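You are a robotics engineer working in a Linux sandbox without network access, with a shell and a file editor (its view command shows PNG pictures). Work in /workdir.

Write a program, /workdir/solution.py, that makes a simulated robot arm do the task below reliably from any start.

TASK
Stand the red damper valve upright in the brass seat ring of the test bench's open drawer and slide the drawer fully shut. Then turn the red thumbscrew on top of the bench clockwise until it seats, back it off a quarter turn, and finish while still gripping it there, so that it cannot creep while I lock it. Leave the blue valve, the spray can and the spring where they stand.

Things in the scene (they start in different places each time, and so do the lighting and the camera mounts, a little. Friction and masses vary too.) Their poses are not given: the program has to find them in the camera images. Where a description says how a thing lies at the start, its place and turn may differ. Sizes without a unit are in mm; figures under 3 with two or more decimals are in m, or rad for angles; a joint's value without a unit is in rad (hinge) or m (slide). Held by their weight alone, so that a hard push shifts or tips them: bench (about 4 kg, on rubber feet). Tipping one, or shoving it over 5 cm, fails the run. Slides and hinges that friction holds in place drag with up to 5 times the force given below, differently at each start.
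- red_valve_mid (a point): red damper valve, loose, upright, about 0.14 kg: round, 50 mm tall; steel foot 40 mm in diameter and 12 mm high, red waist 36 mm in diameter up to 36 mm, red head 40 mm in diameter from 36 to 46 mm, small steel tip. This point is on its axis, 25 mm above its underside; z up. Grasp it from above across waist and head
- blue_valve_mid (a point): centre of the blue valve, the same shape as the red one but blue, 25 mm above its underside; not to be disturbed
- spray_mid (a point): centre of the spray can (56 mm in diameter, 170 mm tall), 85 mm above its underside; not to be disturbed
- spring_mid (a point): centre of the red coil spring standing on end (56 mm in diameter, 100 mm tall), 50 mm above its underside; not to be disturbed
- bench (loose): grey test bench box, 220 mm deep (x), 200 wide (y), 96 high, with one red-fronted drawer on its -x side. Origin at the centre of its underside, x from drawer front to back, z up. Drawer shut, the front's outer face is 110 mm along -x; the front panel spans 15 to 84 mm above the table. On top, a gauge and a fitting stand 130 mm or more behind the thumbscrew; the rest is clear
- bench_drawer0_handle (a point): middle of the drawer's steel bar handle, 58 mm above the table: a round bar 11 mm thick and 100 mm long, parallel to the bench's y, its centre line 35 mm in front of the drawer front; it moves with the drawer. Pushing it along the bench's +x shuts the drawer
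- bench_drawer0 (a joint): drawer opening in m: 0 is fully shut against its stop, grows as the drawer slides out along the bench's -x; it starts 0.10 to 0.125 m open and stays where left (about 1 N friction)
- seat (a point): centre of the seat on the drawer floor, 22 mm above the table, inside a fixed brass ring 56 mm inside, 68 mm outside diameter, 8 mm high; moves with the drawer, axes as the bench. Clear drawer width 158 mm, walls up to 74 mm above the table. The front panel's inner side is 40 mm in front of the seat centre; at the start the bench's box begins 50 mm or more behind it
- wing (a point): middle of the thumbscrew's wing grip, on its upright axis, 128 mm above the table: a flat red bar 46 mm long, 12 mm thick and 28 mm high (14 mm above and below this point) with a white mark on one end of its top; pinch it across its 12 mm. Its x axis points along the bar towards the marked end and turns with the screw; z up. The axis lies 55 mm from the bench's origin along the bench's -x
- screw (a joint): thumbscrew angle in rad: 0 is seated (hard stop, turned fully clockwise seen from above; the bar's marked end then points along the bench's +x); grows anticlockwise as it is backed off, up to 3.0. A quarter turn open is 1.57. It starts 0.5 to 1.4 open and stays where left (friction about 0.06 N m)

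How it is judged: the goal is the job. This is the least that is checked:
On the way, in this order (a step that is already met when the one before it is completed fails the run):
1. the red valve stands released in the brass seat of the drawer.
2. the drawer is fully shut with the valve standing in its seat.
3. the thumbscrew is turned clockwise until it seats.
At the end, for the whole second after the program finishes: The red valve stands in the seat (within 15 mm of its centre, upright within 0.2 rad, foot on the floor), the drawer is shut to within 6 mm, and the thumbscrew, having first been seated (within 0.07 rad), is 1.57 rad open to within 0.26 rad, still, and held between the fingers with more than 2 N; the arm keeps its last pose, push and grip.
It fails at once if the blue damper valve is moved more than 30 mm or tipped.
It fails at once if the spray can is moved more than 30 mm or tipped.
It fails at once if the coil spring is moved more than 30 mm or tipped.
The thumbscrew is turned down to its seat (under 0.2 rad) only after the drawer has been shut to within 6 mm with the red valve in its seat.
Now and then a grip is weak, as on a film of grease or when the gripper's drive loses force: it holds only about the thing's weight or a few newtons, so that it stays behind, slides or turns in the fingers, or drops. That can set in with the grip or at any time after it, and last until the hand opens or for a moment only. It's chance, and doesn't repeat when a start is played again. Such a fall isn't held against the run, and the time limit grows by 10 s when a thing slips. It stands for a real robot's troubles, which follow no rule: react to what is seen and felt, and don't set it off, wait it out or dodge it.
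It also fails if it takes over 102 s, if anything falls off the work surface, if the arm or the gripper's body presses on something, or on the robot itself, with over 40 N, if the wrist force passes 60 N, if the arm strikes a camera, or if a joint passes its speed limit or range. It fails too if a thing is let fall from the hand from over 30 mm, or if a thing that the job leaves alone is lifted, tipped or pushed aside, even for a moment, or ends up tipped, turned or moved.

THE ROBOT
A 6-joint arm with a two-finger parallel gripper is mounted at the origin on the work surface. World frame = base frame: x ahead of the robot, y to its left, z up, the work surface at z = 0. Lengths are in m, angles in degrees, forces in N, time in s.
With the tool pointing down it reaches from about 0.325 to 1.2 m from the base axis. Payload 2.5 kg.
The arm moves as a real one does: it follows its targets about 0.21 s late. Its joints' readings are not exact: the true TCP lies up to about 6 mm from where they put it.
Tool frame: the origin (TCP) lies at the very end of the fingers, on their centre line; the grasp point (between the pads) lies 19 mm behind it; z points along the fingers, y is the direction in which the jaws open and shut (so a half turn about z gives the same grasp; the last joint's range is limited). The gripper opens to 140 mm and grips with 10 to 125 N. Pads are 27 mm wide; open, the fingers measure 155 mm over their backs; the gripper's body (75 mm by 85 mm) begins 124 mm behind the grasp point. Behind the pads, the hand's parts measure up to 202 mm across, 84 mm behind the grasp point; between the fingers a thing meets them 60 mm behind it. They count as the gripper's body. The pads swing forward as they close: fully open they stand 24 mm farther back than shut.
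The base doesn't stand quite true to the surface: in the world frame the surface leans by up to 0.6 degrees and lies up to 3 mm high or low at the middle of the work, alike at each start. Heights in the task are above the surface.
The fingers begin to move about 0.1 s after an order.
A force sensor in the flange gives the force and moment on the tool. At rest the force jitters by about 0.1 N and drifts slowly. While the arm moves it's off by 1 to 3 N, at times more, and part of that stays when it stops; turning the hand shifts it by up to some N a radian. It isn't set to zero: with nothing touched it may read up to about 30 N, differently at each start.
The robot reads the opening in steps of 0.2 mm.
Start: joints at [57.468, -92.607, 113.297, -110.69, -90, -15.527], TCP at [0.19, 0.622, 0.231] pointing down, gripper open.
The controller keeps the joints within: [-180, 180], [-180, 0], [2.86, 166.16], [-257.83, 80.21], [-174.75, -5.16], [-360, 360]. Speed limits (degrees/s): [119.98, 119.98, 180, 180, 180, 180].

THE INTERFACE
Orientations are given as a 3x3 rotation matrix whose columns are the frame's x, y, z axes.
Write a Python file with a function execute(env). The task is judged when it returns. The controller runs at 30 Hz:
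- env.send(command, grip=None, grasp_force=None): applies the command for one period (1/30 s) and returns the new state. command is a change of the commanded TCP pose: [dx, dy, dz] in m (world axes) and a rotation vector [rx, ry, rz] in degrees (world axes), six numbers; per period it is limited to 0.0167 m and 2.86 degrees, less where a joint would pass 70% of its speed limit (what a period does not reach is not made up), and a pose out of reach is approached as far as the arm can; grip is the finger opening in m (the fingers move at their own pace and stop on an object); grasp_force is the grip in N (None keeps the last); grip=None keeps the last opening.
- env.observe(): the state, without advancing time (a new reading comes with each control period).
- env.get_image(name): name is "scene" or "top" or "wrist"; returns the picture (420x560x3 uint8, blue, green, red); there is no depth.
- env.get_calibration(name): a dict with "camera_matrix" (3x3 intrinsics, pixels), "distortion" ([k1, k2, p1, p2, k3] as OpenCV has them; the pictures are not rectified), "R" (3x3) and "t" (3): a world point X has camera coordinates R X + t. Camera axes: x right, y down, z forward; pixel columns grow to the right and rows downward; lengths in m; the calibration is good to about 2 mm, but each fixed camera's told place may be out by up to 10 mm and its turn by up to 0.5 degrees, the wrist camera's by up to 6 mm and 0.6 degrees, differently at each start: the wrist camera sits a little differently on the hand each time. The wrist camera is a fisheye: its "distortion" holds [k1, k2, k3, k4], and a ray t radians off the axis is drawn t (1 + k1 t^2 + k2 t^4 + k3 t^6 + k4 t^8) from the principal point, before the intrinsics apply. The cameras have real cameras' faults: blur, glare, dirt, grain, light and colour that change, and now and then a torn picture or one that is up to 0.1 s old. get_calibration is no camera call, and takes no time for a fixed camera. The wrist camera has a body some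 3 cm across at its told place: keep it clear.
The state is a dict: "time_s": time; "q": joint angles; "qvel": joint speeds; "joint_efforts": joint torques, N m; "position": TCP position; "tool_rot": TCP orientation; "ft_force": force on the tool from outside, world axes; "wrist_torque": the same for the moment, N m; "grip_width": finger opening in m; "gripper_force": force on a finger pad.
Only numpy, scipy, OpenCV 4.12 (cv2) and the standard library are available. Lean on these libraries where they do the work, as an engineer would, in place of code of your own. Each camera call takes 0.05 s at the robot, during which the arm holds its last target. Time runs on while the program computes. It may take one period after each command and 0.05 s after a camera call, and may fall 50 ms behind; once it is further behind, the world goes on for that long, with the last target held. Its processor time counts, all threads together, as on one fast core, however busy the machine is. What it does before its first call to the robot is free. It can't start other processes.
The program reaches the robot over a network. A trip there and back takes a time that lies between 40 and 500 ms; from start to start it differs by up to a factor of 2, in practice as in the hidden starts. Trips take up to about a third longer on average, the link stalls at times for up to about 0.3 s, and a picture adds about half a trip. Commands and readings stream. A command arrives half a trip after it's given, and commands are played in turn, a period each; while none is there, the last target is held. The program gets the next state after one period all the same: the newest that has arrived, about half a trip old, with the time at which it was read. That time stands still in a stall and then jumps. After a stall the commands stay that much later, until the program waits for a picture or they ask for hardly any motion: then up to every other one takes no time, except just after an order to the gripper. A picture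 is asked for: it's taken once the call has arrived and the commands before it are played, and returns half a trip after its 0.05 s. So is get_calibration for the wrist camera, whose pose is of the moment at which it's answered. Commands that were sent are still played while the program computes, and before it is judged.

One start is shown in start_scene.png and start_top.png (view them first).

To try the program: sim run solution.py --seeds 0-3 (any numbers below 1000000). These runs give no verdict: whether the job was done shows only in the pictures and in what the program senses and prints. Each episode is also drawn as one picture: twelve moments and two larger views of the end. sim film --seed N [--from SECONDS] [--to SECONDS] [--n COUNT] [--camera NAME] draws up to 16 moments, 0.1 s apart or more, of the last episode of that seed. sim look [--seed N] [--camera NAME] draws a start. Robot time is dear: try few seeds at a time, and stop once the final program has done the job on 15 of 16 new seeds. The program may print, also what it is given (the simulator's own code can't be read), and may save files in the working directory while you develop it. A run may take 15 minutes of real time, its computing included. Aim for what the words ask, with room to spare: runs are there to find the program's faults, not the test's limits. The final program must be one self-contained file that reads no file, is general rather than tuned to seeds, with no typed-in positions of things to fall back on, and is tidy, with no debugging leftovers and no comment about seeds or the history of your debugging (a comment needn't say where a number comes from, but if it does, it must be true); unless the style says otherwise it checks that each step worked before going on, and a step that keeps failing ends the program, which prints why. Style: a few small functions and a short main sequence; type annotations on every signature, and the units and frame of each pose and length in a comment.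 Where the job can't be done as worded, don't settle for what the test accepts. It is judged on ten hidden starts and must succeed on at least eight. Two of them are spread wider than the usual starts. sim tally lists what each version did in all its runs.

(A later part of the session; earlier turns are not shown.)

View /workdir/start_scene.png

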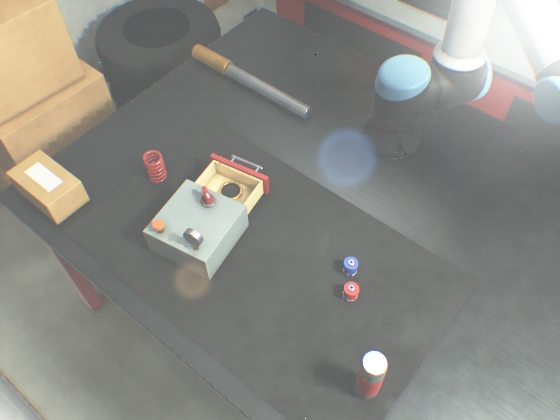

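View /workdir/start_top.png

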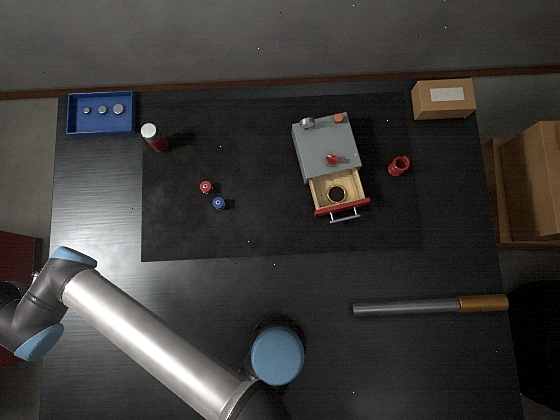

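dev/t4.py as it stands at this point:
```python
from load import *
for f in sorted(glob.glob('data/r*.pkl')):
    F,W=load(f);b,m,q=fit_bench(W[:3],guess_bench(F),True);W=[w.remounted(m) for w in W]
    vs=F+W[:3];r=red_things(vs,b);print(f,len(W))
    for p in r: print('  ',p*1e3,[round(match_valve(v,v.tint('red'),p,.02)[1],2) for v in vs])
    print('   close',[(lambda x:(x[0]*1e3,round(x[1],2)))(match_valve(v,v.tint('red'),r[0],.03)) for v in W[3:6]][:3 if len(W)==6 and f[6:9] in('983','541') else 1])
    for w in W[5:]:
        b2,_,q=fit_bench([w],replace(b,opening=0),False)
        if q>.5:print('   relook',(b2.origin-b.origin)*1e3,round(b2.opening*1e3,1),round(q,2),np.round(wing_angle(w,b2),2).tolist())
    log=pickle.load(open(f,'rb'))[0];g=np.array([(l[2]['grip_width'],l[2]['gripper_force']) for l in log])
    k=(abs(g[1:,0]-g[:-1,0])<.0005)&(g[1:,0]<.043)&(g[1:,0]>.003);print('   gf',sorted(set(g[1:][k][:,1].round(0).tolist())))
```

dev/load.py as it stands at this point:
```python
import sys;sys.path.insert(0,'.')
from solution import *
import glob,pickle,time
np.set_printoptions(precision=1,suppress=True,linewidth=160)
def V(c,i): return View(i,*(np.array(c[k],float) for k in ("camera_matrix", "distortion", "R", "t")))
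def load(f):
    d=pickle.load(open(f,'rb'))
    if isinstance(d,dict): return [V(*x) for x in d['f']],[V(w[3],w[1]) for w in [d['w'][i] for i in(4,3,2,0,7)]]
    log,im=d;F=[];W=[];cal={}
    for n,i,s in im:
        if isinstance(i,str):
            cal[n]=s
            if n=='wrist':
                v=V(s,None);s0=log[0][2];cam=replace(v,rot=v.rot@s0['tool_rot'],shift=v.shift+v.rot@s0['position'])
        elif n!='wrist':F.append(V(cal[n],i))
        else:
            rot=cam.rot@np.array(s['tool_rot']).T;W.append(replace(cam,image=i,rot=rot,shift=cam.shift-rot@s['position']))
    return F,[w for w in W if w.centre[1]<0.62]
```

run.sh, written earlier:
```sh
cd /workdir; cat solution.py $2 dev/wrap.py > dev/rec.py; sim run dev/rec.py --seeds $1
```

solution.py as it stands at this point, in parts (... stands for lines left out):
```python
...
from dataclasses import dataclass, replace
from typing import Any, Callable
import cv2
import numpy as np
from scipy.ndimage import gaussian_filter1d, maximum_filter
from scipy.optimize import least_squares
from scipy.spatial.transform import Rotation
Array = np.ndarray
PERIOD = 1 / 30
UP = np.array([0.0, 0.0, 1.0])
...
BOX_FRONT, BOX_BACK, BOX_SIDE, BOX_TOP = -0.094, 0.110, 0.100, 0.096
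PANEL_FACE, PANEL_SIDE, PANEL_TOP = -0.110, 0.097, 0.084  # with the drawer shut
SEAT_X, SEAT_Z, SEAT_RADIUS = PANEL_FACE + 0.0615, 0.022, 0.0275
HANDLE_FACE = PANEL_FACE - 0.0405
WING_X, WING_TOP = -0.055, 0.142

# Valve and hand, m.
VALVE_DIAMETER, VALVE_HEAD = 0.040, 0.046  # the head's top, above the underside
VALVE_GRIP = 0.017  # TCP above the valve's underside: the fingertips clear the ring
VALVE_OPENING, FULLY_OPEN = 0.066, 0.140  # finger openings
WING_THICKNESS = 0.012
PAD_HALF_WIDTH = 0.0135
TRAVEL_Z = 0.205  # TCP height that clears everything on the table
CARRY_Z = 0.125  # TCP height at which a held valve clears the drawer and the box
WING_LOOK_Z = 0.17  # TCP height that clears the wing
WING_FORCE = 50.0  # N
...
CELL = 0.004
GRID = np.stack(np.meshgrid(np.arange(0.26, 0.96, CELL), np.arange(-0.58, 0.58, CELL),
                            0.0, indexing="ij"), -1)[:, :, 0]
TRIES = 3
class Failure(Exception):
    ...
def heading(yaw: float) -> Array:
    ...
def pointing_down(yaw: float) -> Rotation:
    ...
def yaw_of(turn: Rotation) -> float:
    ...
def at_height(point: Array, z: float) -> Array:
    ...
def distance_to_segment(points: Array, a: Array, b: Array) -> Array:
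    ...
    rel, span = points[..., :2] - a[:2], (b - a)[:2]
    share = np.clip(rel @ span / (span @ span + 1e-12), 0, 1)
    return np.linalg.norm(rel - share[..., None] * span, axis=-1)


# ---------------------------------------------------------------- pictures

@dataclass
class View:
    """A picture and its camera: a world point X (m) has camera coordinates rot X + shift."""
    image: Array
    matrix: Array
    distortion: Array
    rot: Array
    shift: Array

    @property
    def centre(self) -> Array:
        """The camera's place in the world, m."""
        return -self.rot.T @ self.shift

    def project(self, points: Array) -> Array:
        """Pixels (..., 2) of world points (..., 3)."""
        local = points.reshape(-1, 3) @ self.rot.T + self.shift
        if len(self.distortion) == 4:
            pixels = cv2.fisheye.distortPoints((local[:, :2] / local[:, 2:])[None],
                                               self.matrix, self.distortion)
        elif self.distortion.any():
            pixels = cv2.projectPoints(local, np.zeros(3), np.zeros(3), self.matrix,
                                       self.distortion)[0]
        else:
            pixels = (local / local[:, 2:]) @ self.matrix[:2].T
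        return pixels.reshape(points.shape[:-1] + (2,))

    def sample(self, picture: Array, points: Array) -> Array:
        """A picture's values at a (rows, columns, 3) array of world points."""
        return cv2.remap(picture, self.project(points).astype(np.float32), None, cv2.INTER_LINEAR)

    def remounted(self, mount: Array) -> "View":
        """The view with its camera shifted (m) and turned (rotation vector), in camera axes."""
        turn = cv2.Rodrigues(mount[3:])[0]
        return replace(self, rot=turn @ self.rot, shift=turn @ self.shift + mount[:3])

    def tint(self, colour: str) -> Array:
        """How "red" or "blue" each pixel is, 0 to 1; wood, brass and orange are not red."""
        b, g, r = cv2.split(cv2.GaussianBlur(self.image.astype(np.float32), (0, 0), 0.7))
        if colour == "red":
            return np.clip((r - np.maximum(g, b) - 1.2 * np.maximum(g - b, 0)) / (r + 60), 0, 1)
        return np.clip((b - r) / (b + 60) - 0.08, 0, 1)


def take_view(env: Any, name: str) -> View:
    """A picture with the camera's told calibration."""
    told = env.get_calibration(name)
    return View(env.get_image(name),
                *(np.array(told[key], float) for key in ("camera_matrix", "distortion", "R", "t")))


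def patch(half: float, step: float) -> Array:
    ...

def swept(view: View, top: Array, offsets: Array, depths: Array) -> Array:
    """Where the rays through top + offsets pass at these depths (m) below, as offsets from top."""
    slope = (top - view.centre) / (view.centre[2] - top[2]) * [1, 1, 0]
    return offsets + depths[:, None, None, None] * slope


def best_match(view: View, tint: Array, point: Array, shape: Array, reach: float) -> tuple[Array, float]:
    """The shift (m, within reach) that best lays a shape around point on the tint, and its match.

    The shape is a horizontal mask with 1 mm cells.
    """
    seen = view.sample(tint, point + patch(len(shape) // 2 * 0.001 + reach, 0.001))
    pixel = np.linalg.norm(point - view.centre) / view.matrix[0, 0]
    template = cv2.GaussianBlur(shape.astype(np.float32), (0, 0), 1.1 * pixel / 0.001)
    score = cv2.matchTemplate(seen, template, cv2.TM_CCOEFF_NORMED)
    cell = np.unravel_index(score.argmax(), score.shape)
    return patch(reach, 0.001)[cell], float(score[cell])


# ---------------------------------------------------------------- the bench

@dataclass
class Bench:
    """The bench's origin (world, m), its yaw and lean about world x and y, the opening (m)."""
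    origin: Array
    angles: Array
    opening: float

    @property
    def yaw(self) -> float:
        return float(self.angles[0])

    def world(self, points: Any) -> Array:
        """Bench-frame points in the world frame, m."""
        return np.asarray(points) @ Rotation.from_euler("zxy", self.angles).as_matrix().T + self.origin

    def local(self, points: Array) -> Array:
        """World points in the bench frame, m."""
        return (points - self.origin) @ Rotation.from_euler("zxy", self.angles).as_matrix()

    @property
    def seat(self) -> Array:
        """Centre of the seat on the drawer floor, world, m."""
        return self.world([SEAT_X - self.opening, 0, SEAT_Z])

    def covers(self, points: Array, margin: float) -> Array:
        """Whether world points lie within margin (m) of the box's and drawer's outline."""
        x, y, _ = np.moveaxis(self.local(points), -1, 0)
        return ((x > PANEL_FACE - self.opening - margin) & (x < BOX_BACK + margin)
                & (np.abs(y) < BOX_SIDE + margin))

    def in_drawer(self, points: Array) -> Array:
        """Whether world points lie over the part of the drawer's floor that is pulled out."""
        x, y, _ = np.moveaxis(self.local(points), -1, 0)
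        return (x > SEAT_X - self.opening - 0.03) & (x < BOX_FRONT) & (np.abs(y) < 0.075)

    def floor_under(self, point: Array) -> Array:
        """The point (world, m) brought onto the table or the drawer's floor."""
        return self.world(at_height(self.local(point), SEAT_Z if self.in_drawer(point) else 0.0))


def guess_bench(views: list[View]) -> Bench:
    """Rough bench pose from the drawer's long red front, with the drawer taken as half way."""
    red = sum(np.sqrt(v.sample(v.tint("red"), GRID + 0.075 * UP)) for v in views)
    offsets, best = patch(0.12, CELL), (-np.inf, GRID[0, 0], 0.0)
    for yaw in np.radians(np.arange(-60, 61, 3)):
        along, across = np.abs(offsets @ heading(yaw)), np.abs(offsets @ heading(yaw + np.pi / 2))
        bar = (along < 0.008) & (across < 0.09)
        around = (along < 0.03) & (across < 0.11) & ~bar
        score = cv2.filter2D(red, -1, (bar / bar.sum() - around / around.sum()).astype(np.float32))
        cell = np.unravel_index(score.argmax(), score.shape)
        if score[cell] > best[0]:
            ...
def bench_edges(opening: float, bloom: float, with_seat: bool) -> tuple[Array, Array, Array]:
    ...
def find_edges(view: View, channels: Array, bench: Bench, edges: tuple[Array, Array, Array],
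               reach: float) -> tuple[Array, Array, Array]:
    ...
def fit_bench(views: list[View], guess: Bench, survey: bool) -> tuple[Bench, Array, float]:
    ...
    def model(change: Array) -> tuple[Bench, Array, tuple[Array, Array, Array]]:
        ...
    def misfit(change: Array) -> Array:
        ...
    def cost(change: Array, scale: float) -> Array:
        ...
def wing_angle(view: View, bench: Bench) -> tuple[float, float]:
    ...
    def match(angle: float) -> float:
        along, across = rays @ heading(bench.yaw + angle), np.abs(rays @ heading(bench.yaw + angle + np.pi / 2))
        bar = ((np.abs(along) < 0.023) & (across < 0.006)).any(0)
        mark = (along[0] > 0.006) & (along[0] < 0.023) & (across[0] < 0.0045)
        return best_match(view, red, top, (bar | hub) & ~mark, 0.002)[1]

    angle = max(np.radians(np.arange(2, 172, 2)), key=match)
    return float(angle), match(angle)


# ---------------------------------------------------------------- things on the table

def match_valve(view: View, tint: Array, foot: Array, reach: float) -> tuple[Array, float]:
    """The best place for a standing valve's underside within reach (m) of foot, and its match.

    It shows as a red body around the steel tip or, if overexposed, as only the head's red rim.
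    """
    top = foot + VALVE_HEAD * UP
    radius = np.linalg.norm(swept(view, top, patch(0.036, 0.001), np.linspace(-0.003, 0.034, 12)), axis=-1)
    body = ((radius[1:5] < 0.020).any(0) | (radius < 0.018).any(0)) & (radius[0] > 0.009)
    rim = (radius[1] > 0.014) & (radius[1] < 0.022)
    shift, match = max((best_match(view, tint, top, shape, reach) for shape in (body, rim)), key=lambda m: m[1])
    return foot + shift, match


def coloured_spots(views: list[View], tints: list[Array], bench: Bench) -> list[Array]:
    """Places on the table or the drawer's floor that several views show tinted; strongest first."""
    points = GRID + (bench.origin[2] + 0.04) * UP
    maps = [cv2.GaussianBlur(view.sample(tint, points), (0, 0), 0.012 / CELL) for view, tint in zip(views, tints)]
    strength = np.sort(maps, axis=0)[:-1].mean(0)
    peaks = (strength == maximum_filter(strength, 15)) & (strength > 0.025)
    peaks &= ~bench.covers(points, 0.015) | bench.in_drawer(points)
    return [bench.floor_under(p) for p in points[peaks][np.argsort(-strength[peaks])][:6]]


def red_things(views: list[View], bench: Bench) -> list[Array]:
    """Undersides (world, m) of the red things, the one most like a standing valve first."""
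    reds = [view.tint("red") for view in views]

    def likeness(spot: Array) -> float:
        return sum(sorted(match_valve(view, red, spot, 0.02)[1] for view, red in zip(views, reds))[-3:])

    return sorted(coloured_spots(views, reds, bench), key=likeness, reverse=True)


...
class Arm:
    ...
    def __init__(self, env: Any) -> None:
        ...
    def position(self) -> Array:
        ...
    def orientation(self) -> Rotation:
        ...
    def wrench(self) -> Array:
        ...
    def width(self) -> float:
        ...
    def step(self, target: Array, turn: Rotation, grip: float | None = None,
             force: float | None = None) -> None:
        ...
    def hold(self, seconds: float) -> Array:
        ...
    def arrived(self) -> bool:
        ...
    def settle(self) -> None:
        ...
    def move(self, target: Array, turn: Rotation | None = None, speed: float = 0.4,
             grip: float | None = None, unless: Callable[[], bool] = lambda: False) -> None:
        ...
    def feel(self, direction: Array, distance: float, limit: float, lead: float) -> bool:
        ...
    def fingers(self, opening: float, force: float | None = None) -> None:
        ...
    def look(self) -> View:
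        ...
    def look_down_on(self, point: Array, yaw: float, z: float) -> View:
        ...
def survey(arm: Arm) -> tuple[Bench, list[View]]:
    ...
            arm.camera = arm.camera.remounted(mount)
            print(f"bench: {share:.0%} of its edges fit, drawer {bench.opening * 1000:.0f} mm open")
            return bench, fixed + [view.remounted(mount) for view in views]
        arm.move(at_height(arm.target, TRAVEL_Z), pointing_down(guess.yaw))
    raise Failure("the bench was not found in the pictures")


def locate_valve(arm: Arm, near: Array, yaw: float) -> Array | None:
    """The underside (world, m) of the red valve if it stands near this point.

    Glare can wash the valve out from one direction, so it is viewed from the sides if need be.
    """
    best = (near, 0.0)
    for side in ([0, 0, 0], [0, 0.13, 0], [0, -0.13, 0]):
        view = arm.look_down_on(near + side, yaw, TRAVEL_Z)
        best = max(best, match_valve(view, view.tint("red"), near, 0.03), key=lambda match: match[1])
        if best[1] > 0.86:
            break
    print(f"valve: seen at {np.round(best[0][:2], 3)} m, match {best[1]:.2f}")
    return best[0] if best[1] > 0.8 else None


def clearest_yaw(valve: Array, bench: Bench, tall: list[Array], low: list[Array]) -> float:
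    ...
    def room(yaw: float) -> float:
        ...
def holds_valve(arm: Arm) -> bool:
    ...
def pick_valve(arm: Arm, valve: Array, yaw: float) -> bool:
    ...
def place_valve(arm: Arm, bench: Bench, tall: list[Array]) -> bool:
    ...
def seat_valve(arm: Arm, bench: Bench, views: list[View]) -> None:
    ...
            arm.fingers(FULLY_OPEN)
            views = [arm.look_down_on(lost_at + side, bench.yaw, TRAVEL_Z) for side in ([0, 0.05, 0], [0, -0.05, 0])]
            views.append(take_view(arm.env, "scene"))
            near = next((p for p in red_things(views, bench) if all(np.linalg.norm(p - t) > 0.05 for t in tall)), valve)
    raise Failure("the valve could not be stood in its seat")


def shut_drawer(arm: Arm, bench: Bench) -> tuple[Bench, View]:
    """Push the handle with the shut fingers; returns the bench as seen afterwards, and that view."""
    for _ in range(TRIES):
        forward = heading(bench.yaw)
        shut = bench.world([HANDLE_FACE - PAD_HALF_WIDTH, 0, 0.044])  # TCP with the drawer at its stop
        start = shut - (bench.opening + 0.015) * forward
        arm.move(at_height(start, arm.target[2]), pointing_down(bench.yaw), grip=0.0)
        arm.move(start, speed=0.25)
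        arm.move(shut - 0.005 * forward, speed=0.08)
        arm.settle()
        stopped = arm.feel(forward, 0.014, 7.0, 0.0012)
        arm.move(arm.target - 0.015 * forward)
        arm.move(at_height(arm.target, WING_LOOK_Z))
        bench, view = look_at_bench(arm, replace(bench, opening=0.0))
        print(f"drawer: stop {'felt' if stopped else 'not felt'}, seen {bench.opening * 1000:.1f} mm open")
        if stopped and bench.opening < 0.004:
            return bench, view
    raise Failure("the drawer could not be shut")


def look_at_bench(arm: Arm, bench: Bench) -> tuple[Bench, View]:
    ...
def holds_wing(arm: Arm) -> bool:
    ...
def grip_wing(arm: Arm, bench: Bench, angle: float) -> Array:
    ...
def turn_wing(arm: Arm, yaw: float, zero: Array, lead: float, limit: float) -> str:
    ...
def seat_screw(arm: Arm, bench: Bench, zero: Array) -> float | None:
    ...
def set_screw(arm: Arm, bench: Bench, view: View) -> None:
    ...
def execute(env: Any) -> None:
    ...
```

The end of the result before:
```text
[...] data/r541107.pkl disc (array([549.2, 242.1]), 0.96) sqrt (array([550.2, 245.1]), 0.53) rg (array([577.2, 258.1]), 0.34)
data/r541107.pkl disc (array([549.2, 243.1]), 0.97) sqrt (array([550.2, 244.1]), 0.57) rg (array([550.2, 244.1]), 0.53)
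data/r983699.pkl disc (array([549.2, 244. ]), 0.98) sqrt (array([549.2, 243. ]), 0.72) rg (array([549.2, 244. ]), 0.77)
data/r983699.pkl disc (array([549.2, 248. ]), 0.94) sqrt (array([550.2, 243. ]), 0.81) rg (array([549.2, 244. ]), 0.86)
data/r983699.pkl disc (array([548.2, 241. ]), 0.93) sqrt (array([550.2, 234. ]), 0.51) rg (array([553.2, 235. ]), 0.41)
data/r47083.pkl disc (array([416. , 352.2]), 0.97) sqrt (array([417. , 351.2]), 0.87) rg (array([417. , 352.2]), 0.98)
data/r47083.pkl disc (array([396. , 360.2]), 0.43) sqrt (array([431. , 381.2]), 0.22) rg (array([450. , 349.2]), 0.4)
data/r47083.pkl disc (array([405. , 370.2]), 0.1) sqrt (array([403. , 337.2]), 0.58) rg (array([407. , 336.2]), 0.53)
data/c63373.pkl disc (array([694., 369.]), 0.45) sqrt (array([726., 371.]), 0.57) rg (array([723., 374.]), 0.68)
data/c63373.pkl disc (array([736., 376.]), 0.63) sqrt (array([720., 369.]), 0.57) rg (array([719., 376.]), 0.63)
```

```bash
cd /workdir; python3 - <<'E'
s=open('/workdir/solution.py').read()
s=s.replace('''def coloured_spots''','''def match_glare(view: View, foot: Array, reach: float) -> tuple[Array, float]:
    """As match_valve, for a valve seen from straight above and washed out to a bright disc."""
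    red = view.image[..., 2]
    bright = cv2.subtract(red, cv2.medianBlur(red, 41)).astype(np.float32)
    disc = np.linalg.norm(patch(0.036, 0.001), axis=-1) < 0.021
    shift, match = best_match(view, bright, foot + VALVE_HEAD * UP, disc, reach)
    return foot + shift, match


def coloured_spots''')
s=s.replace('''        return sum(sorted(match_valve(view, red, spot, 0.02)[1] for view, red in zip(views, reds))[-3:])
''','''        return sum(max(0.0, match_valve(view, red, spot, 0.02)[1] - 0.6) ** 3 for view, red in zip(views, reds))
''')
s=s.replace('''    peaks &= ~bench.covers(points, 0.015) | bench.in_drawer(points)
''','''    behind = points - 0.07 * heading(bench.yaw)  # what stands on the box's rear shows beyond it
    peaks &= ~(bench.covers(points, 0.015) | bench.covers(behind, 0.015)) | bench.in_drawer(points)
''')
s=s.replace('''        if best[1] > 0.86:
            break
''','''        if best[1] < 0.86 and not any(side) and (disc := match_glare(view, near, 0.03))[1] > 0.93:
            best = disc
        if best[1] > 0.86:
            break
''')
open('/workdir/solution.py','w').write(s)
E
cat > dev/drop.py <<'E'

_ex0=execute
class _Drop:
    """Test rig: lets go of the valve once, part way along the carry."""
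    def __init__(s,env): s.env=env;s.t=None;s.n=0;s.done=False;s.p0=None
    def __getattr__(s,k): return getattr(s.env,k)
    def send(s,c,grip=None,grasp_force=None):
        st=s.env.observe()
        if not s.done and abs(st['grip_width']-.04)<.004 and st['gripper_force']>10:
            if s.p0 is None: s.p0=np.array(st['position']);s.k=int(abs(st['ft_force'][0])*1000)%1000/1000
            s.n+=1
            if s.n>DROP(s.k): s.done=True;s.t=0;grip=.046;print('TEST DROP',s.n,np.round(st['position'],3))
        elif s.t is not None:
            s.t+=1
            if s.t==7: grip=0.;s.t=None
        return s.env.send(c,grip=grip,grasp_force=grasp_force)
def DROP(k): return 35+k*35
def execute(env): _ex0(_Drop(env))
E
python3 dev/t4.py | grep -v -e gf -e relook | head -40; bash dev/run.sh 0,2,6 dev/drop.py
```

```text
data/r201499.pkl 6
   [484.1 112.2   0.2] [0.93, 0.96, 0.96, 0.95, 0.89]
   [736.1 480.2   3.2] [0.04, 0.17, 0.81, 0.77, 0.0]
   [712.1 404.2   2.7] [0.8, 0.67, 0.56, 0.58, 0.29]
   [ 528.1 -367.8   -2.4] [0.63, 0.51, 0.6, 0.53, 0.52]
   close [(array([478.1, 118.2,   0.2]), 0.94)]
data/r207115.pkl 6
   [371.9 360.2   3.5] [0.93, 0.96, 0.93, 0.91, 0.62]
   [715.9 344.2   2.7] [0.81, 0.71, 0.59, 0.6, 0.58]
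   [ 535.9 -483.8   -1.2] [0.65, 0.56, 0.55, 0.55, 0.55]
   close [(array([362.9, 370.2,   3.5]), 0.9)]
data/r320347.pkl 7
   [580.  272.2  -1.1] [0.91, 0.89, 0.97, 0.95, 0.56]
   [724.  452.2  -0.1] [0.05, 0.25, 0.79, 0.81, 0.56]
   [720.  376.2  -0.5] [0.79, 0.7, 0.67, 0.64, 0.39]
   [ 516.  -443.8   -4.6] [0.7, 0.49, 0.55, 0.58, 0.57]
   [ 924.  -579.8   -4.9] [0.34, 0.36, 0.35, 0.37, 0.45]
   [ 816.  -271.8   -3.5] [0.0, 0.34, 0.42, 0.48, 0.44]
   close [(array([573. , 277.2,  -1.1]), 0.9)]
data/r47083.pkl 6
   [424.  352.2   3.4] [0.94, 0.94, 0.91, 0.64, 0.94]
   [720.  364.2   3.2] [0.76, 0.63, 0.55, 0.56, 0.23]
   [ 536.  -375.8   -0.5] [0.61, 0.57, 0.47, 0.53, 0.54]
   close [(array([417. , 351.2,   3.4]), 0.95)]
data/r541107.pkl 6
   [552.2 228.1   2.7] [0.94, 0.96, 0.77, 0.77, 0.31]
   [680.2 480.1   3.8] [0.2, 0.27, 0.77, 0.84, 0.53]
   [664.2 384.1   3.5] [0.79, 0.65, 0.64, 0.69, 0.36]
   [ 536.2 -451.9    1.5] [0.53, 0.54, 0.76, 0.55, 0.5]
   close [(array([551.2, 241.1,   2.7]), 0.56), (array([551.2, 244.1,   2.7]), 0.53), (array([551.2, 242.1,   2.7]), 0.61)]
data/r595317.pkl 6
   [499.9  84.3   0.2] [0.93, 0.9, 0.95, 0.94, 0.93]
   [691.9 440.2   2.1] [0.81, 0.73, 0.61, 0.68, 0.0]
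   [ 491.9 -379.7   -2.8] [0.52, 0.6, 0.79, 0.54, 0.55]
   close [(array([496.9,  95.3,   0.2]), 0.95)]
data/r692816.pkl 6
   [495.9 308.2   2.5] [0.94, 0.96, 0.74, 0.68, 0.0]
   [695.9 392.2   2.3] [0.8, 0.65, 0.6, 0.63, 0.22]
   [ 575.9 -399.8   -1. ] [0.49, 0.62, 0.66, 0.55, 0.55]
   close [(array([494.9, 318.2,   2.5]), 0.94)]
seed 0: ran (70.9 s, 0.69 s of it while the program computed)
  peaks (forces smoothed over 0.04 s; joint_speed as a share of its limit): {'wrist_N': 18.43, 'joint_speed': 0.53}
  printed:
    [10.7] bench: 74% of its edges fit, drawer 117 mm open
    [13.3] valve: seen at [0.549 0.245] m, match 0.98
    [17.9] TEST DROP 62 [0.546 0.177 0.125]
    [19.5] valve: slipped from the fingers
    [28.7] valve: seen at [0.534 0.006] m, match 0.83
    [45.5] valve: seen at [ 0.53  -0.177] m, match 0.84
    [45.5] valve: stands 3 mm from the seat's centre
    [55.8] drawer: stop felt, seen -0.2 mm open
    [55.8] screw: seen 1.50 rad open, match 0.86
    [65.0] screw: stop felt at -0.012 rad from the bench's x axis
    [69.4] screw: held 1.57 rad open with 49 N
    /workdir/data/r273355.pkl
seed 2: ran (26.07 s, 0.45 s of it while the program computed)
  peaks (forces smoothed over 0.04 s; joint_speed as a share of its limit): {'wrist_N': 3.57, 'joint_speed': 0.54}
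  printed:
    [10.1] bench: 86% of its edges fit, drawer 114 mm open
    [11.7] valve: seen at [0.497 0.095] m, match 0.95
    [16.1] TEST DROP 58 [0.501 0.036 0.125]
    [17.5] valve: slipped from the fingers
    [24.7] valve: seen at [ 0.504 -0.028] m, match 0.77
    [24.7] Stopped: the red valve is not seen standing.
    /workdir/data/r195941.pkl
seed 6: ran (30.09 s, 0.46 s of it while the program computed)
  peaks (forces smoothed over 0.04 s; joint_speed as a share of its limit): {'wrist_N': 3.05, 'joint_speed': 0.5}
  printed:
    [10.1] bench: 87% of its edges fit, drawer 124 mm open
    [12.8] valve: seen at [0.417 0.351] m, match 0.95
    [17.6] TEST DROP 68 [0.444 0.259 0.125]
    [19.4] valve: slipped from the fingers
    [28.7] valve: seen at [0.493 0.102] m, match 0.69
    [28.7] Stopped: the red valve is not seen standing.
    /workdir/data/r220319.pkl
seed 0 drawn, picture: /workdir/pics/film_15_0.png
seed 2 drawn, picture: /workdir/pics/film_15_2.png
seed 6 drawn, picture: /workdir/pics/film_15_6.png
3 run
```

```bash
cd /workdir; cat > dev/t6.py <<'E'
from load import *
rows=[]
for f,p in (('data/r273355.pkl',[.534,.006,0]),('data/r195941.pkl',[.504,-.028,0]),('data/r220319.pkl',[.493,.102,0])):
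    F,W=load(f);b,m,q=fit_bench(W[:3],guess_bench(F[:2]),True);W=[w.remounted(m) for w in W]
    P=np.array(p)+.035*UP+patch(.09,.0006)
    rows.append(np.hstack([v.sample(v.image,P) for v in W[4:9]]))
cv2.imwrite('m.png',np.vstack(rows))
E
python3 dev/t6.py; sim film --seed 6 --from 17.6 --to 20 --n 12
```

View /workdir/m.png

```text
picture: /workdir/pics/part_0_6.png
```

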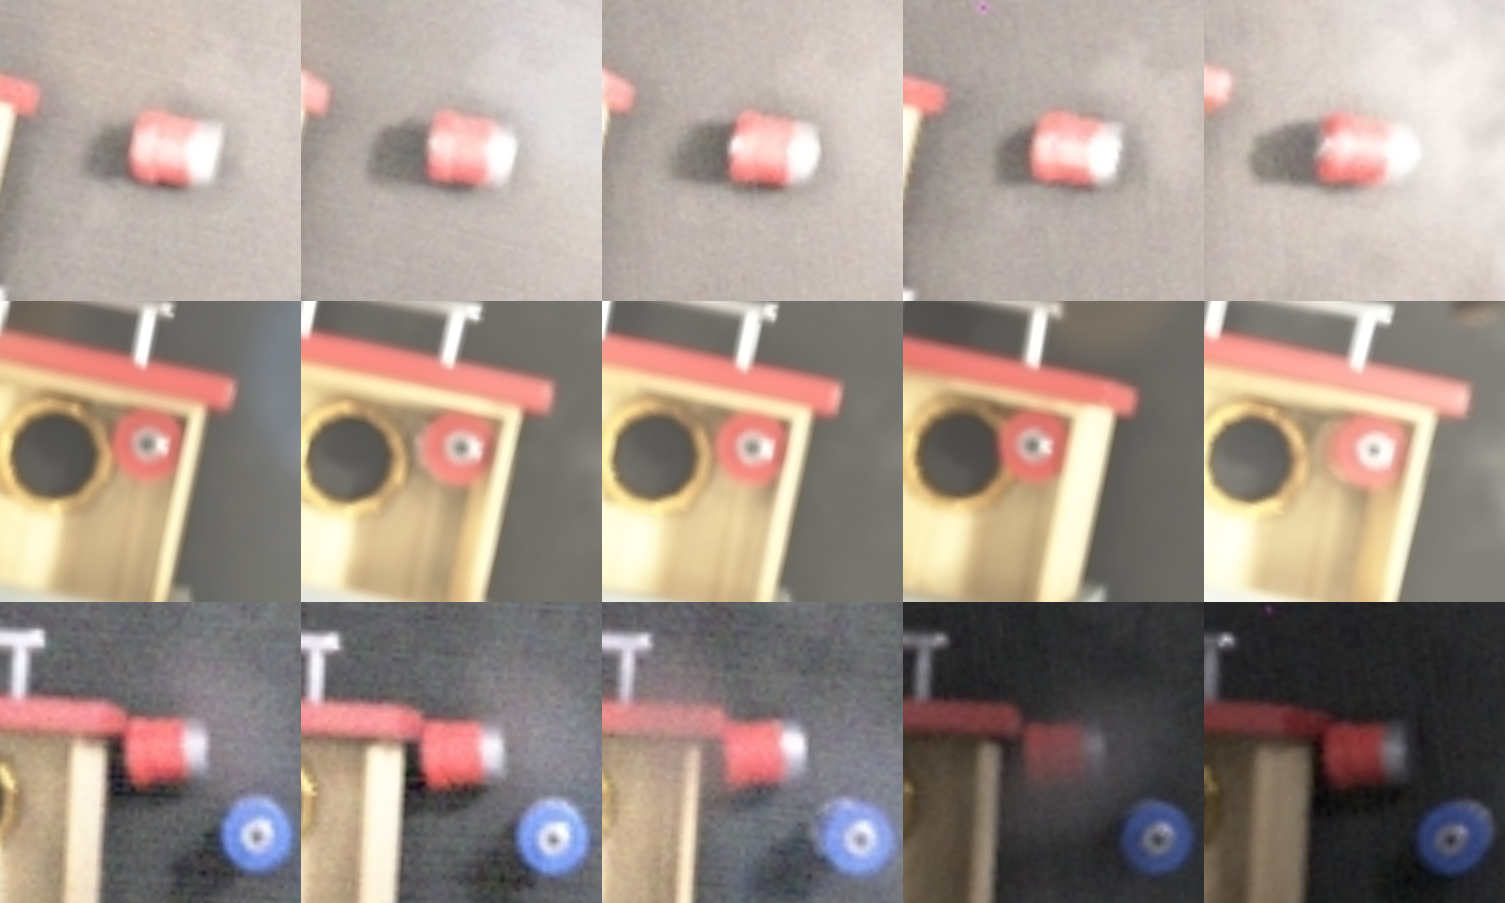

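```bash
cd /workdir; python3 - <<'E'
s=open('/workdir/solution.py').read()
a=s.index("def best_match");b=s.index("# ---------------------------------------------------------------- the bench")
s=s[:a]+'''def best_match(view: View, point: Array, reach: float, *layers: tuple[Array, Array]) -> tuple[Array, float]:
    """Where within reach (m) of point some shapes best fit their pictures, and how well (0 to 1).

    Each layer is a picture and a shape: a horizontal mask with 1 mm cells, centred on the point.
    """
    blur = 1.1 * np.linalg.norm(point - view.centre) / view.matrix[0, 0] / 0.001
    around = point + patch(len(layers[0][1]) // 2 * 0.001 + reach, 0.001)
    score = np.mean([cv2.matchTemplate(view.sample(picture, around),
                                       cv2.GaussianBlur(shape.astype(np.float32), (0, 0), blur),
                                       cv2.TM_CCOEFF_NORMED) for picture, shape in layers], axis=0)
    cell = np.unravel_index(score.argmax(), score.shape)
    return point + patch(reach, 0.001)[cell], float(score[cell])


'''+s[b:]
s=s.replace("best_match(view, red, top, (bar | hub) & ~mark, 0.002)","best_match(view, top, 0.002, (red, (bar | hub) & ~mark))")
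s=s.replace('''        return np.clip((b - r) / (b + 60) - 0.08, 0, 1)
''','''        return np.clip((b - r) / (b + 60) - 0.08, 0, 1)

    def highlights(self, channel: int) -> Array:
        """How far each pixel is brighter than its surroundings in a colour channel."""
        plane = self.image[..., channel]
        return cv2.subtract(plane, cv2.medianBlur(plane, 41)).astype(np.float32)
''')
a=s.index("def match_valve");b=s.index("def coloured_spots")
s=s[:a]+'''@dataclass
class Valve:
    """A sighting of the red valve."""
    place: Array  # the floor under its middle, world, m
    match: float
    head_yaw: float | None = None  # where its head points if it lies on its side


def loose_red(view: View, bench: Bench) -> Array:
    """The red tint without the drawer's front."""
    face = PANEL_FACE - bench.opening
    panel = bench.world([(x, y, z) for x in (face - 0.002, face + 0.018) for z in (0.055, PANEL_TOP)
                         for y in np.linspace(-1, 1, 7) * (PANEL_SIDE + 0.002)])
    outline = cv2.convexHull(np.round(view.project(panel)).astype(np.int32))
    return cv2.fillConvexPoly(view.tint("red"), outline, 0)


def match_standing(view: View, red: Array, near: Array, reach: float) -> Valve:
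    """The best fit of a standing valve, red around its steel tip, within reach (m) of near."""
    top = near + VALVE_HEAD * UP
    radius = np.linalg.norm(swept(view, top, patch(0.036, 0.001), np.linspace(-0.003, 0.034, 12)), axis=-1)
    body = ((radius[1:5] < 0.020).any(0) | (radius < 0.018).any(0)) & (radius[0] > 0.009)
    top, match = best_match(view, top, reach, (red, body))
    return Valve(top - VALVE_HEAD * UP, match)


def match_washed_out(view: View, near: Array, reach: float) -> Valve:
    """The best fit of a standing valve that glare shows, from straight above, as a bright disc."""
    disc = np.linalg.norm(patch(0.036, 0.001), axis=-1) < 0.021
    top, match = best_match(view, near + VALVE_HEAD * UP, reach, (view.highlights(2), disc))
    return Valve(top - VALVE_HEAD * UP, match)


def match_lying(view: View, red: Array, near: Array, reach: float) -> Valve:
    """The best fit of a valve on its side, a red block with a steel end, seen from above."""
    steel, offsets, fits = view.highlights(0), patch(0.040, 0.001), []
    for yaw in np.radians(np.arange(-180, 180, 10)):
        along, across = offsets @ heading(yaw) + 0.025, np.abs(offsets @ heading(yaw + np.pi / 2))
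        body = (along > 0.012) & (along < VALVE_HEAD) & (across < np.where(along > 0.036, 0.020, 0.018))
        foot = (along > 0) & (along < 0.012) & (across < 0.018)
        middle, match = best_match(view, near + 0.025 * UP, reach, (red, body), (steel, foot))
        fits.append(Valve(middle - 0.025 * UP, match, float(yaw)))
    return max(fits, key=lambda fit: fit.match)


'''+s[b:]
s=s.replace('reds = [view.tint("red") for view in views]','reds = [loose_red(view, bench) for view in views]').replace("match_valve(view, red, spot, 0.02)[1]","match_standing(view, red, spot, 0.02).match")
open('/workdir/solution.py','w').write(s)
E
cat > dev/t6.py <<'E'
from load import *
def sh(v): return f"{(v.place[:2]*1e3).round()} {v.match:.2f} {'' if v.head_yaw is None else round(np.degrees(v.head_yaw))}"
for f,p,ids in (('r273355',[.534,.006,0],[4,5,6,7,8]),('r273355',None,[9,10,11]),('r195941',[.504,-.028,0],[4,5,6,7,8]),('r220319',[.493,.102,0],[4,5,6,7,8]),('r220319',[.417,.351,0],[3]),('r47083',None,[4]),('r692816',None,[4]),('r207115',[.363,.37,0],[3]),('r983699',[.55,.24,0],[3,4,5]),('r541107',[.55,.24,0],[3]),('r220319',None,[5])):
    F,W=load(f'data/{f}.pkl');b,m,q=fit_bench(W[:3],guess_bench(F[:2]),True);W=[w.remounted(m) for w in W]
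    p=b.seat if p is None else b.floor_under(np.array(p));print(f,p*1e3)
    for i in ids:
        v=W[i];r=loose_red(v,b);t=time.time();l=match_lying(v,r,p,.03)
        print('   S',sh(match_standing(v,r,p,.03)),' G',sh(match_washed_out(v,p,.03)),' L',sh(l),round(time.time()-t,2))
E
python3 dev/t6.py
```

```text
r273355 [534.    6.    2.2]
   S [534.  12.] 0.72   G [533.  21.] 0.89   L [535.  16.] 0.69 -100 0.16
   S [534.   8.] 0.78   G [533.  14.] 0.91   L [535.  16.] 0.76 -100 0.16
   S [534.   9.] 0.77   G [533.  16.] 0.90   L [535.  16.] 0.74 -100 0.16
   S [534.  12.] 0.72   G [533.  21.] 0.90   L [534.  14.] 0.69 -100 0.19
   S [534.   2.] 0.78   G [534.   6.] 0.84   L [536.  15.] 0.63 -100 0.17
r273355 [ 530.9 -179.9   24.1]
   S [ 523. -186.] 0.51   G [ 501. -163.] 0.03   L [ 524. -197.] 0.50 60 0.16
   S [ 530. -177.] 0.84   G [ 530. -210.] 0.00   L [ 523. -175.] 0.83 -30 0.15
   S [ 532. -168.] 0.73   G [ 542. -208.] 0.00   L [ 526. -172.] 0.86 -20 0.15
r195941 [504.  -28.1  21.4]
   S [500. -28.] 0.97   G [475.  -4.] 0.65   L [501. -24.] 0.67 -100 0.15
   S [502. -28.] 0.96   G [476.  -0.] 0.68   L [503. -19.] 0.61 -100 0.15
   S [501. -28.] 0.97   G [477.  -2.] 0.70   L [502. -23.] 0.66 -100 0.14
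   S [500. -31.] 0.84   G [480.   2.] 0.70   L [501. -27.] 0.67 -100 0.14
   S [503. -27.] 0.92   G [476.   2.] 0.70   L [504. -15.] 0.52 -100 0.14
r220319 [493.  102.    1.6]
   S [492. 103.] 0.83   G [490. 112.] 0.85   L [492. 110.] 0.83 -80 0.15
   S [494. 101.] 0.84   G [492. 110.] 0.85   L [494. 108.] 0.81 -80 0.18
   S [494. 102.] 0.81   G [492. 107.] 0.88   L [493. 109.] 0.90 -80 0.17
   S [493. 101.] 0.81   G [492. 108.] 0.82   L [491. 108.] 0.84 -90 0.17
   S [493.  98.] 0.81   G [492. 112.] 0.89   L [493. 104.] 0.83 -80 0.16
r220319 [417.  351.    2.8]
   S [417. 352.] 0.95   G [416. 352.] 0.97   L [426. 346.] 0.59 -30 0.14
r47083 [524.8 -17.9  23.4]
   S [526. -17.] 0.92   G [523. -16.] 0.72   L [507. -18.] 0.57 -170 0.16
r692816 [ 506.5 -128.3   22.5]
   S [ 507. -126.] 0.94   G [ 507. -124.] 0.57   L [ 527. -127.] 0.38 -180 0.16
r207115 [363.  370.    3.6]
   S [363. 370.] 0.91   G [363. 371.] 0.99   L [360. 359.] 0.61 -100 0.17
r983699 [550.  240.    2.4]
   S [551. 239.] 0.57   G [549. 245.] 0.98   L [552. 228.] 0.60 -80 0.17
   S [551. 240.] 0.68   G [549. 248.] 0.94   L [552. 222.] 0.56 -80 0.17
   S [550. 234.] 0.55   G [548. 241.] 0.93   L [551. 232.] 0.67 -80 0.16
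r541107 [550.  240.    2.7]
   S [555. 238.] 0.52   G [549. 243.] 0.97   L [560. 234.] 0.62 -50 0.15
r220319 [524.7 -17.8  23. ]
   S [497.  -9.] 0.38   G [535. -41.] 0.46   L [554.  -8.] 0.42 -130 0.16
```

```bash
cd /workdir; python3 - <<'E'
s=open('/workdir/solution.py').read()
a=s.index("    def covers");b=s.index("    def floor_under")
s=s[:a]+'''    def gap_outside(self, points: Array) -> Array:
        """How far (m) world points lie outside the outline of box, drawer and handle."""
        x, y, _ = np.moveaxis(self.local(points), -1, 0)
        body = np.max([PANEL_FACE - self.opening - x, x - BOX_BACK, np.abs(y) - BOX_SIDE], axis=0)
        handle = np.max([HANDLE_FACE - self.opening - x, x, np.abs(y) - 0.05], axis=0)
        return np.minimum(body, handle)

    def gap_inside(self, points: Array) -> Array:
        """How far (m) world points lie inside the walls of the drawer's pulled-out part."""
        x, y, _ = np.moveaxis(self.local(points), -1, 0)
        return np.min([x - (SEAT_X - self.opening - 0.040), BOX_FRONT - x, 0.079 - np.abs(y)], axis=0)

'''+s[b:]
s=s.replace("SEAT_Z if self.in_drawer(point) else 0.0","SEAT_Z if self.gap_inside(point) > 0 else 0.0")
s=s.replace("peaks &= ~(bench.covers(points, 0.015) | bench.covers(behind, 0.015)) | bench.in_drawer(points)","peaks &= ((bench.gap_outside(points) > 0.003) & (bench.gap_outside(behind) > 0.003)) | (bench.gap_inside(points) > 0.005)")
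s=s.replace("VALVE_OPENING, FULLY_OPEN = 0.066","VALVE_OPENING, FULLY_OPEN = 0.058")
a=s.index("def locate_valve");b=s.index("def shut_drawer")
s=s[:a]+'''def inspect(arm: Arm, bench: Bench, near: Array) -> Valve | None:
    """The red valve, if it stands or lies near this point; viewed from the sides too if in doubt."""
    for side in (0.0, 0.1, -0.1):
        view = arm.look_down_on(near + [0, side, 0], bench.yaw, TRAVEL_Z)
        red = loose_red(view, bench)
        standing, lying = match_standing(view, red, near, 0.03), match_lying(view, red, near, 0.03)
        if standing.match > max(0.75, lying.match + 0.15):
            return standing
        if side == 0 and (washed_out := match_washed_out(view, near, 0.03)).match > 0.95:
            return washed_out
        if lying.match > max(0.68, standing.match - 0.08):
            return lying
    return None


def find_valve(arm: Arm, bench: Bench, spots: list[Array], may_lie: bool) -> Valve:
    """The red valve at the first of these spots (world, m) where a close look confirms it."""
    for spot in spots[:TRIES]:
        valve = inspect(arm, bench, spot)
        if valve is not None and (may_lie or valve.head_yaw is None):
            print(f"valve: {'stands' if valve.head_yaw is None else 'lies'} "
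                  f"{np.linalg.norm(valve.place - bench.seat) * 1000:.0f} mm from the seat's centre, "
                  f"match {valve.match:.2f}")
            return valve
    raise Failure("the red valve was not found")


def search_spots(arm: Arm, bench: Bench, around: Array, tall: list[Array]) -> list[Array]:
    """Red spots near a point (world, m), other than the tall things known to be there."""
    views = [arm.look_down_on(around + [0, side, 0], bench.yaw, TRAVEL_Z) for side in (0.05, -0.05)]
    spots = red_things(views + [take_view(arm.env, "scene")], bench)
    return [spot for spot in spots if np.linalg.norm((spot - around)[:2]) < 0.3
            and all(np.linalg.norm(spot - thing) > 0.05 for thing in tall)]


def grasp_yaw(valve: Valve, bench: Bench, tall: list[Array], low: list[Array]) -> float:
    """The tool yaw for a grasp that leaves most room around the pads and the knuckles above them."""
    def room(yaw: float) -> float:
        jaw = heading(yaw + np.pi / 2)
        pads = np.array([valve.place + x * PAD_HALF_WIDTH * heading(yaw) + y * (VALVE_OPENING / 2 + 0.008) * jaw
                         for x in (-1, 1) for y in (-1, 1)])
        knuckles = valve.place + np.outer([-0.075, 0.075], jaw)
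        gaps = [distance_to_segment(p, *knuckles) - 0.045 for p in tall + [bench.world([WING_X, 0, 0])]]
        gaps += [distance_to_segment(p, valve.place - 0.037 * jaw, valve.place + 0.037 * jaw) - 0.032 for p in low]
        if bench.gap_inside(valve.place) > 0:
            return min(*gaps, *bench.gap_inside(pads))
        return min(*gaps, *bench.gap_outside(pads) + 0.005, *bench.gap_outside(knuckles) + 0.005, 0.04)

    yaws = bench.yaw + np.radians(np.arange(-90, 91, 10)) if valve.head_yaw is None else [valve.head_yaw]
    yaw = max(yaws, key=lambda yaw: room(yaw) - 0.004 * abs(yaw - bench.yaw))
    if room(yaw) < -0.002:
        raise Failure("there is no room for the fingers around the red valve")
    return yaw


def holds_valve(arm: Arm) -> bool:
    return abs(arm.width - VALVE_DIAMETER) < 0.007


def pick_valve(arm: Arm, valve: Valve, yaw: float) -> bool:
    """Grasp the valve from above; whether it is held."""
    arm.move(at_height(valve.place, TRAVEL_Z), pointing_down(yaw), grip=VALVE_OPENING)
    arm.move(valve.place + 0.065 * UP)
    arm.move(valve.place + (VALVE_GRIP if valve.head_yaw is None else 0.011) * UP, speed=0.12)
    arm.settle()
    arm.fingers(0.0, 20.0)
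    return holds_valve(arm)


def carry(arm: Arm, poses: list[tuple[Array, Rotation]]) -> bool:
    """Take the valve through these TCP poses and lower it until it touches; False if it gets lost."""
    for target, turn in poses:
        arm.move(target, turn, speed=0.25, unless=lambda: not holds_valve(arm))
        if not holds_valve(arm):
            return False
    arm.settle()
    return arm.feel(-UP, 0.036, 3.0, 0.002) and holds_valve(arm)


def carry_height(start: Array, end: Array, bench: Bench, tall: list[Array]) -> float:
    """The TCP height (m) for carrying the valve in a straight line."""
    things = tall + [bench.world([x, 0, 0]) for x in (WING_X, 0.04)]
    return TRAVEL_Z if any(distance_to_segment(p, start, end) < 0.075 for p in things) else CARRY_Z


def place_in_seat(arm: Arm, bench: Bench, tall: list[Array]) -> bool:
    """Stand the held valve in the seat, still holding it; False if it gets lost."""
    z, turn = carry_height(arm.target, bench.seat, bench, tall), pointing_down(bench.yaw)
    return carry(arm, [(at_height(arm.target, z), arm.turn), (at_height(bench.seat, z), turn),
                       (bench.seat + (VALVE_GRIP + 0.028) * UP, turn)])


def clear_lane(start: Array, bench: Bench, things: list[Array]) -> tuple[Array, float]:
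    """A free spot on the table near start, and a tool yaw with free table behind it to lean over."""
    def merit(lane: tuple[Array, float]) -> float:
        line = lane[0] - np.outer(np.linspace(-0.03, 0.42, 16), heading(lane[1]))
        gaps = [np.linalg.norm(line - p, axis=1).min() - 0.03 for p in things]
        return min(*gaps, bench.gap_outside(line).min(), 0.13) - 0.05 * np.linalg.norm(lane[0] - start)

    spots = [radius * heading(bearing) for radius in (0.42, 0.5, 0.58) for bearing in np.arange(-0.7, 0.71, 0.1)]
    spot, yaw = max(((p, np.arctan2(p[1], p[0]) + side) for p in spots for side in (-np.pi / 2, np.pi / 2)), key=merit)
    return bench.floor_under(spot), yaw


def stand_up(arm: Arm, bench: Bench, grasped_at: float, tall: list[Array], low: list[Array]) -> bool:
    """Set the valve, held on its side at tool yaw grasped_at, down nearly upright on free table."""
    spot, yaw = clear_lane(arm.target, bench, tall + low)
    leaning = Rotation.from_rotvec(-np.radians(68) * heading(yaw + np.pi / 2)) * pointing_down(yaw)
    z = carry_height(arm.target, spot, bench, tall)
    return carry(arm, [(at_height(arm.target, z), arm.turn),
                       (at_height(spot, z), pointing_down((grasped_at + yaw) / 2)),
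                       (spot + 0.07 * UP, pointing_down(yaw)), (spot + 0.042 * UP, leaning)])


def seat_valve(arm: Arm, bench: Bench, views: list[View]) -> None:
    """Stand the red valve in the seat, finding it anew if it slips, until it is seen there."""
    reds = red_things(views, bench)
    valve = find_valve(arm, bench, reds, may_lie=False)
    tall = [spot for spot in reds if np.linalg.norm(spot - valve.place) > 0.045]
    low = coloured_spots(views, [view.tint("blue") for view in views], bench)
    for _ in range(TRIES + 1):
        yaw, upright = grasp_yaw(valve, bench, tall, low), valve.head_yaw is None
        set_down = pick_valve(arm, valve, yaw) and (place_in_seat(arm, bench, tall) if upright
                                                    else stand_up(arm, bench, yaw, tall, low))
        left_at = bench.floor_under(arm.position)
        arm.fingers(VALVE_OPENING)
        arm.move(at_height(arm.target, TRAVEL_Z))
        arm.step(arm.target, arm.turn, grip=FULLY_OPEN)
        if not set_down:
            print("valve: slipped from the fingers")
        valve = find_valve(arm, bench, [left_at] if set_down else search_spots(arm, bench, left_at, tall), may_lie=True)
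        if valve.head_yaw is None and np.linalg.norm(valve.place - bench.seat) < 0.010:
            return
    raise Failure("the red valve could not be stood in its seat")


'''+s[b:]
open('/workdir/solution.py','w').write(s)
E
sed -i 's/def DROP(k): return .*/def DROP(k): return 58+k*6/' dev/drop.py; bash dev/run.sh 0,3,6 dev/drop.py
```

```text
seed 0: ran (82.43 s, 1.25 s of it while the program computed)
  peaks (forces smoothed over 0.04 s; joint_speed as a share of its limit): {'wrist_N': 19.02, 'joint_speed': 0.58}
  printed:
    [10.7] bench: 74% of its edges fit, drawer 117 mm open
    [13.4] valve: stands 426 mm from the seat's centre, match 0.98
    [18.9] TEST DROP 61 [0.546 0.191 0.125]
    [20.6] valve: slipped from the fingers
    [25.3] valve: lies 215 mm from the seat's centre, match 0.71
    [41.4] valve: stands 355 mm from the seat's centre, match 0.98
    [56.8] valve: stands 2 mm from the seat's centre, match 0.81
    [67.1] drawer: stop felt, seen -0.2 mm open
    [67.1] screw: seen 1.47 rad open, match 0.86
    [76.3] screw: stop felt at -0.016 rad from the bench's x axis
    [80.9] screw: held 1.57 rad open with 49 N
    /workdir/data/r818063.pkl
seed 3: ran (61.02 s, 1.0 s of it while the program computed)
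  peaks (forces smoothed over 0.04 s; joint_speed as a share of its limit): {'wrist_N': 19.3, 'joint_speed': 0.47}
  printed:
    [10.5] bench: 88% of its edges fit, drawer 101 mm open
    [13.6] valve: stands 543 mm from the seat's centre, match 0.91
    [18.2] TEST DROP 61 [0.378 0.321 0.125]
    [19.8] valve: slipped from the fingers
    [23.9] valve: stands 413 mm from the seat's centre, match 0.91
    [39.1] valve: stands 2 mm from the seat's centre, match 0.94
    [48.1] drawer: stop felt, seen -0.7 mm open
    [48.1] screw: seen 0.94 rad open, match 0.98
    [55.4] screw: stop felt at -0.017 rad from the bench's x axis
    [59.5] screw: held 1.57 rad open with 51 N
    /workdir/data/r508123.pkl
seed 6: ran (56.48 s, 1.31 s of it while the program computed)
  peaks (forces smoothed over 0.04 s; joint_speed as a share of its limit): {'wrist_N': 43.94, 'joint_speed': 0.47}
  printed:
    [10.1] bench: 87% of its edges fit, drawer 124 mm open
    [12.8] valve: stands 385 mm from the seat's centre, match 0.95
    [17.5] TEST DROP 63 [0.435 0.288 0.125]
    [19.4] valve: slipped from the fingers
    [23.6] valve: stands 153 mm from the seat's centre, match 0.84
    [29.8] valve: slipped from the fingers
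    [34.5] valve: stands 148 mm from the seat's centre, match 0.83
    [39.2] valve: slipped from the fingers
    [44.0] valve: stands 145 mm from the seat's centre, match 0.84
    [50.1] valve: slipped from the fingers
    [55.0] valve: stands 141 mm from the seat's centre, match 0.84
    [55.0] Stopped: the red valve could not be stood in its seat.
    /workdir/data/r276434.pkl
seed 0 drawn, picture: /workdir/pics/film_18_0.png
seed 3 drawn, picture: /workdir/pics/film_18_3.png
seed 6 drawn, picture: /workdir/pics/film_18_6.png
3 run
```

```bash
cd /workdir; cat > dev/t6.py <<'E'
from load import *
rows=[]
def sh(v): return f"{(v.place[:2]*1e3).round()} {v.match:.2f} {'' if v.head_yaw is None else round(np.degrees(v.head_yaw))}"
for f,ids in (('r276434',[6,9,12,15]),('r818063',[6,7,8,9])):
    F,W=load(f'data/{f}.pkl');b,m,q=fit_bench(W[:3],guess_bench(F[:2]),True);W=[w.remounted(m) for w in W];R=[];print(len(W))
    for i in ids:
        v=W[i];p=b.floor_under(v.centre);R.append(v.sample(v.image,p+.035*UP+patch(.09,.0005)));r=loose_red(v,b)
        print('   S',sh(match_standing(v,r,p,.03)),' G',sh(match_washed_out(v,p,.03)),' L',sh(match_lying(v,r,p,.03)))
    rows.append(np.hstack(R))
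cv2.imwrite('m.png',np.vstack(rows))
E
python3 dev/t6.py; sim film --seed 0 --from 26 --to 42 --n 12
```

View /workdir/m.png

```text
17
   S [507. 133.] 0.84   G [503. 137.] 0.86   L [502. 136.] 0.67 -40
   S [515. 128.] 0.83   G [512. 131.] 0.83   L [509. 130.] 0.66 -40
   S [521. 125.] 0.84   G [519. 128.] 0.84   L [515. 127.] 0.65 -40
   S [526. 107.] 0.46   G [528. 107.] 0.37   L [520.  83.] 0.32 90
11
   S [514.  26.] 0.74   G [514.  31.] 0.88   L [517.  31.] 0.74 -100
   S [511.  27.] 0.73   G [511.  35.] 0.89   L [514.  34.] 0.71 -110
   S [401. 143.] 0.54   G [400. 149.] 0.98   L [398. 133.] 0.62 -100
   S [ 530. -178.] 0.81   G [ 522. -201.] 0.00   L [ 515. -178.] 0.43 -170
picture: /workdir/pics/part_1_0.png
```

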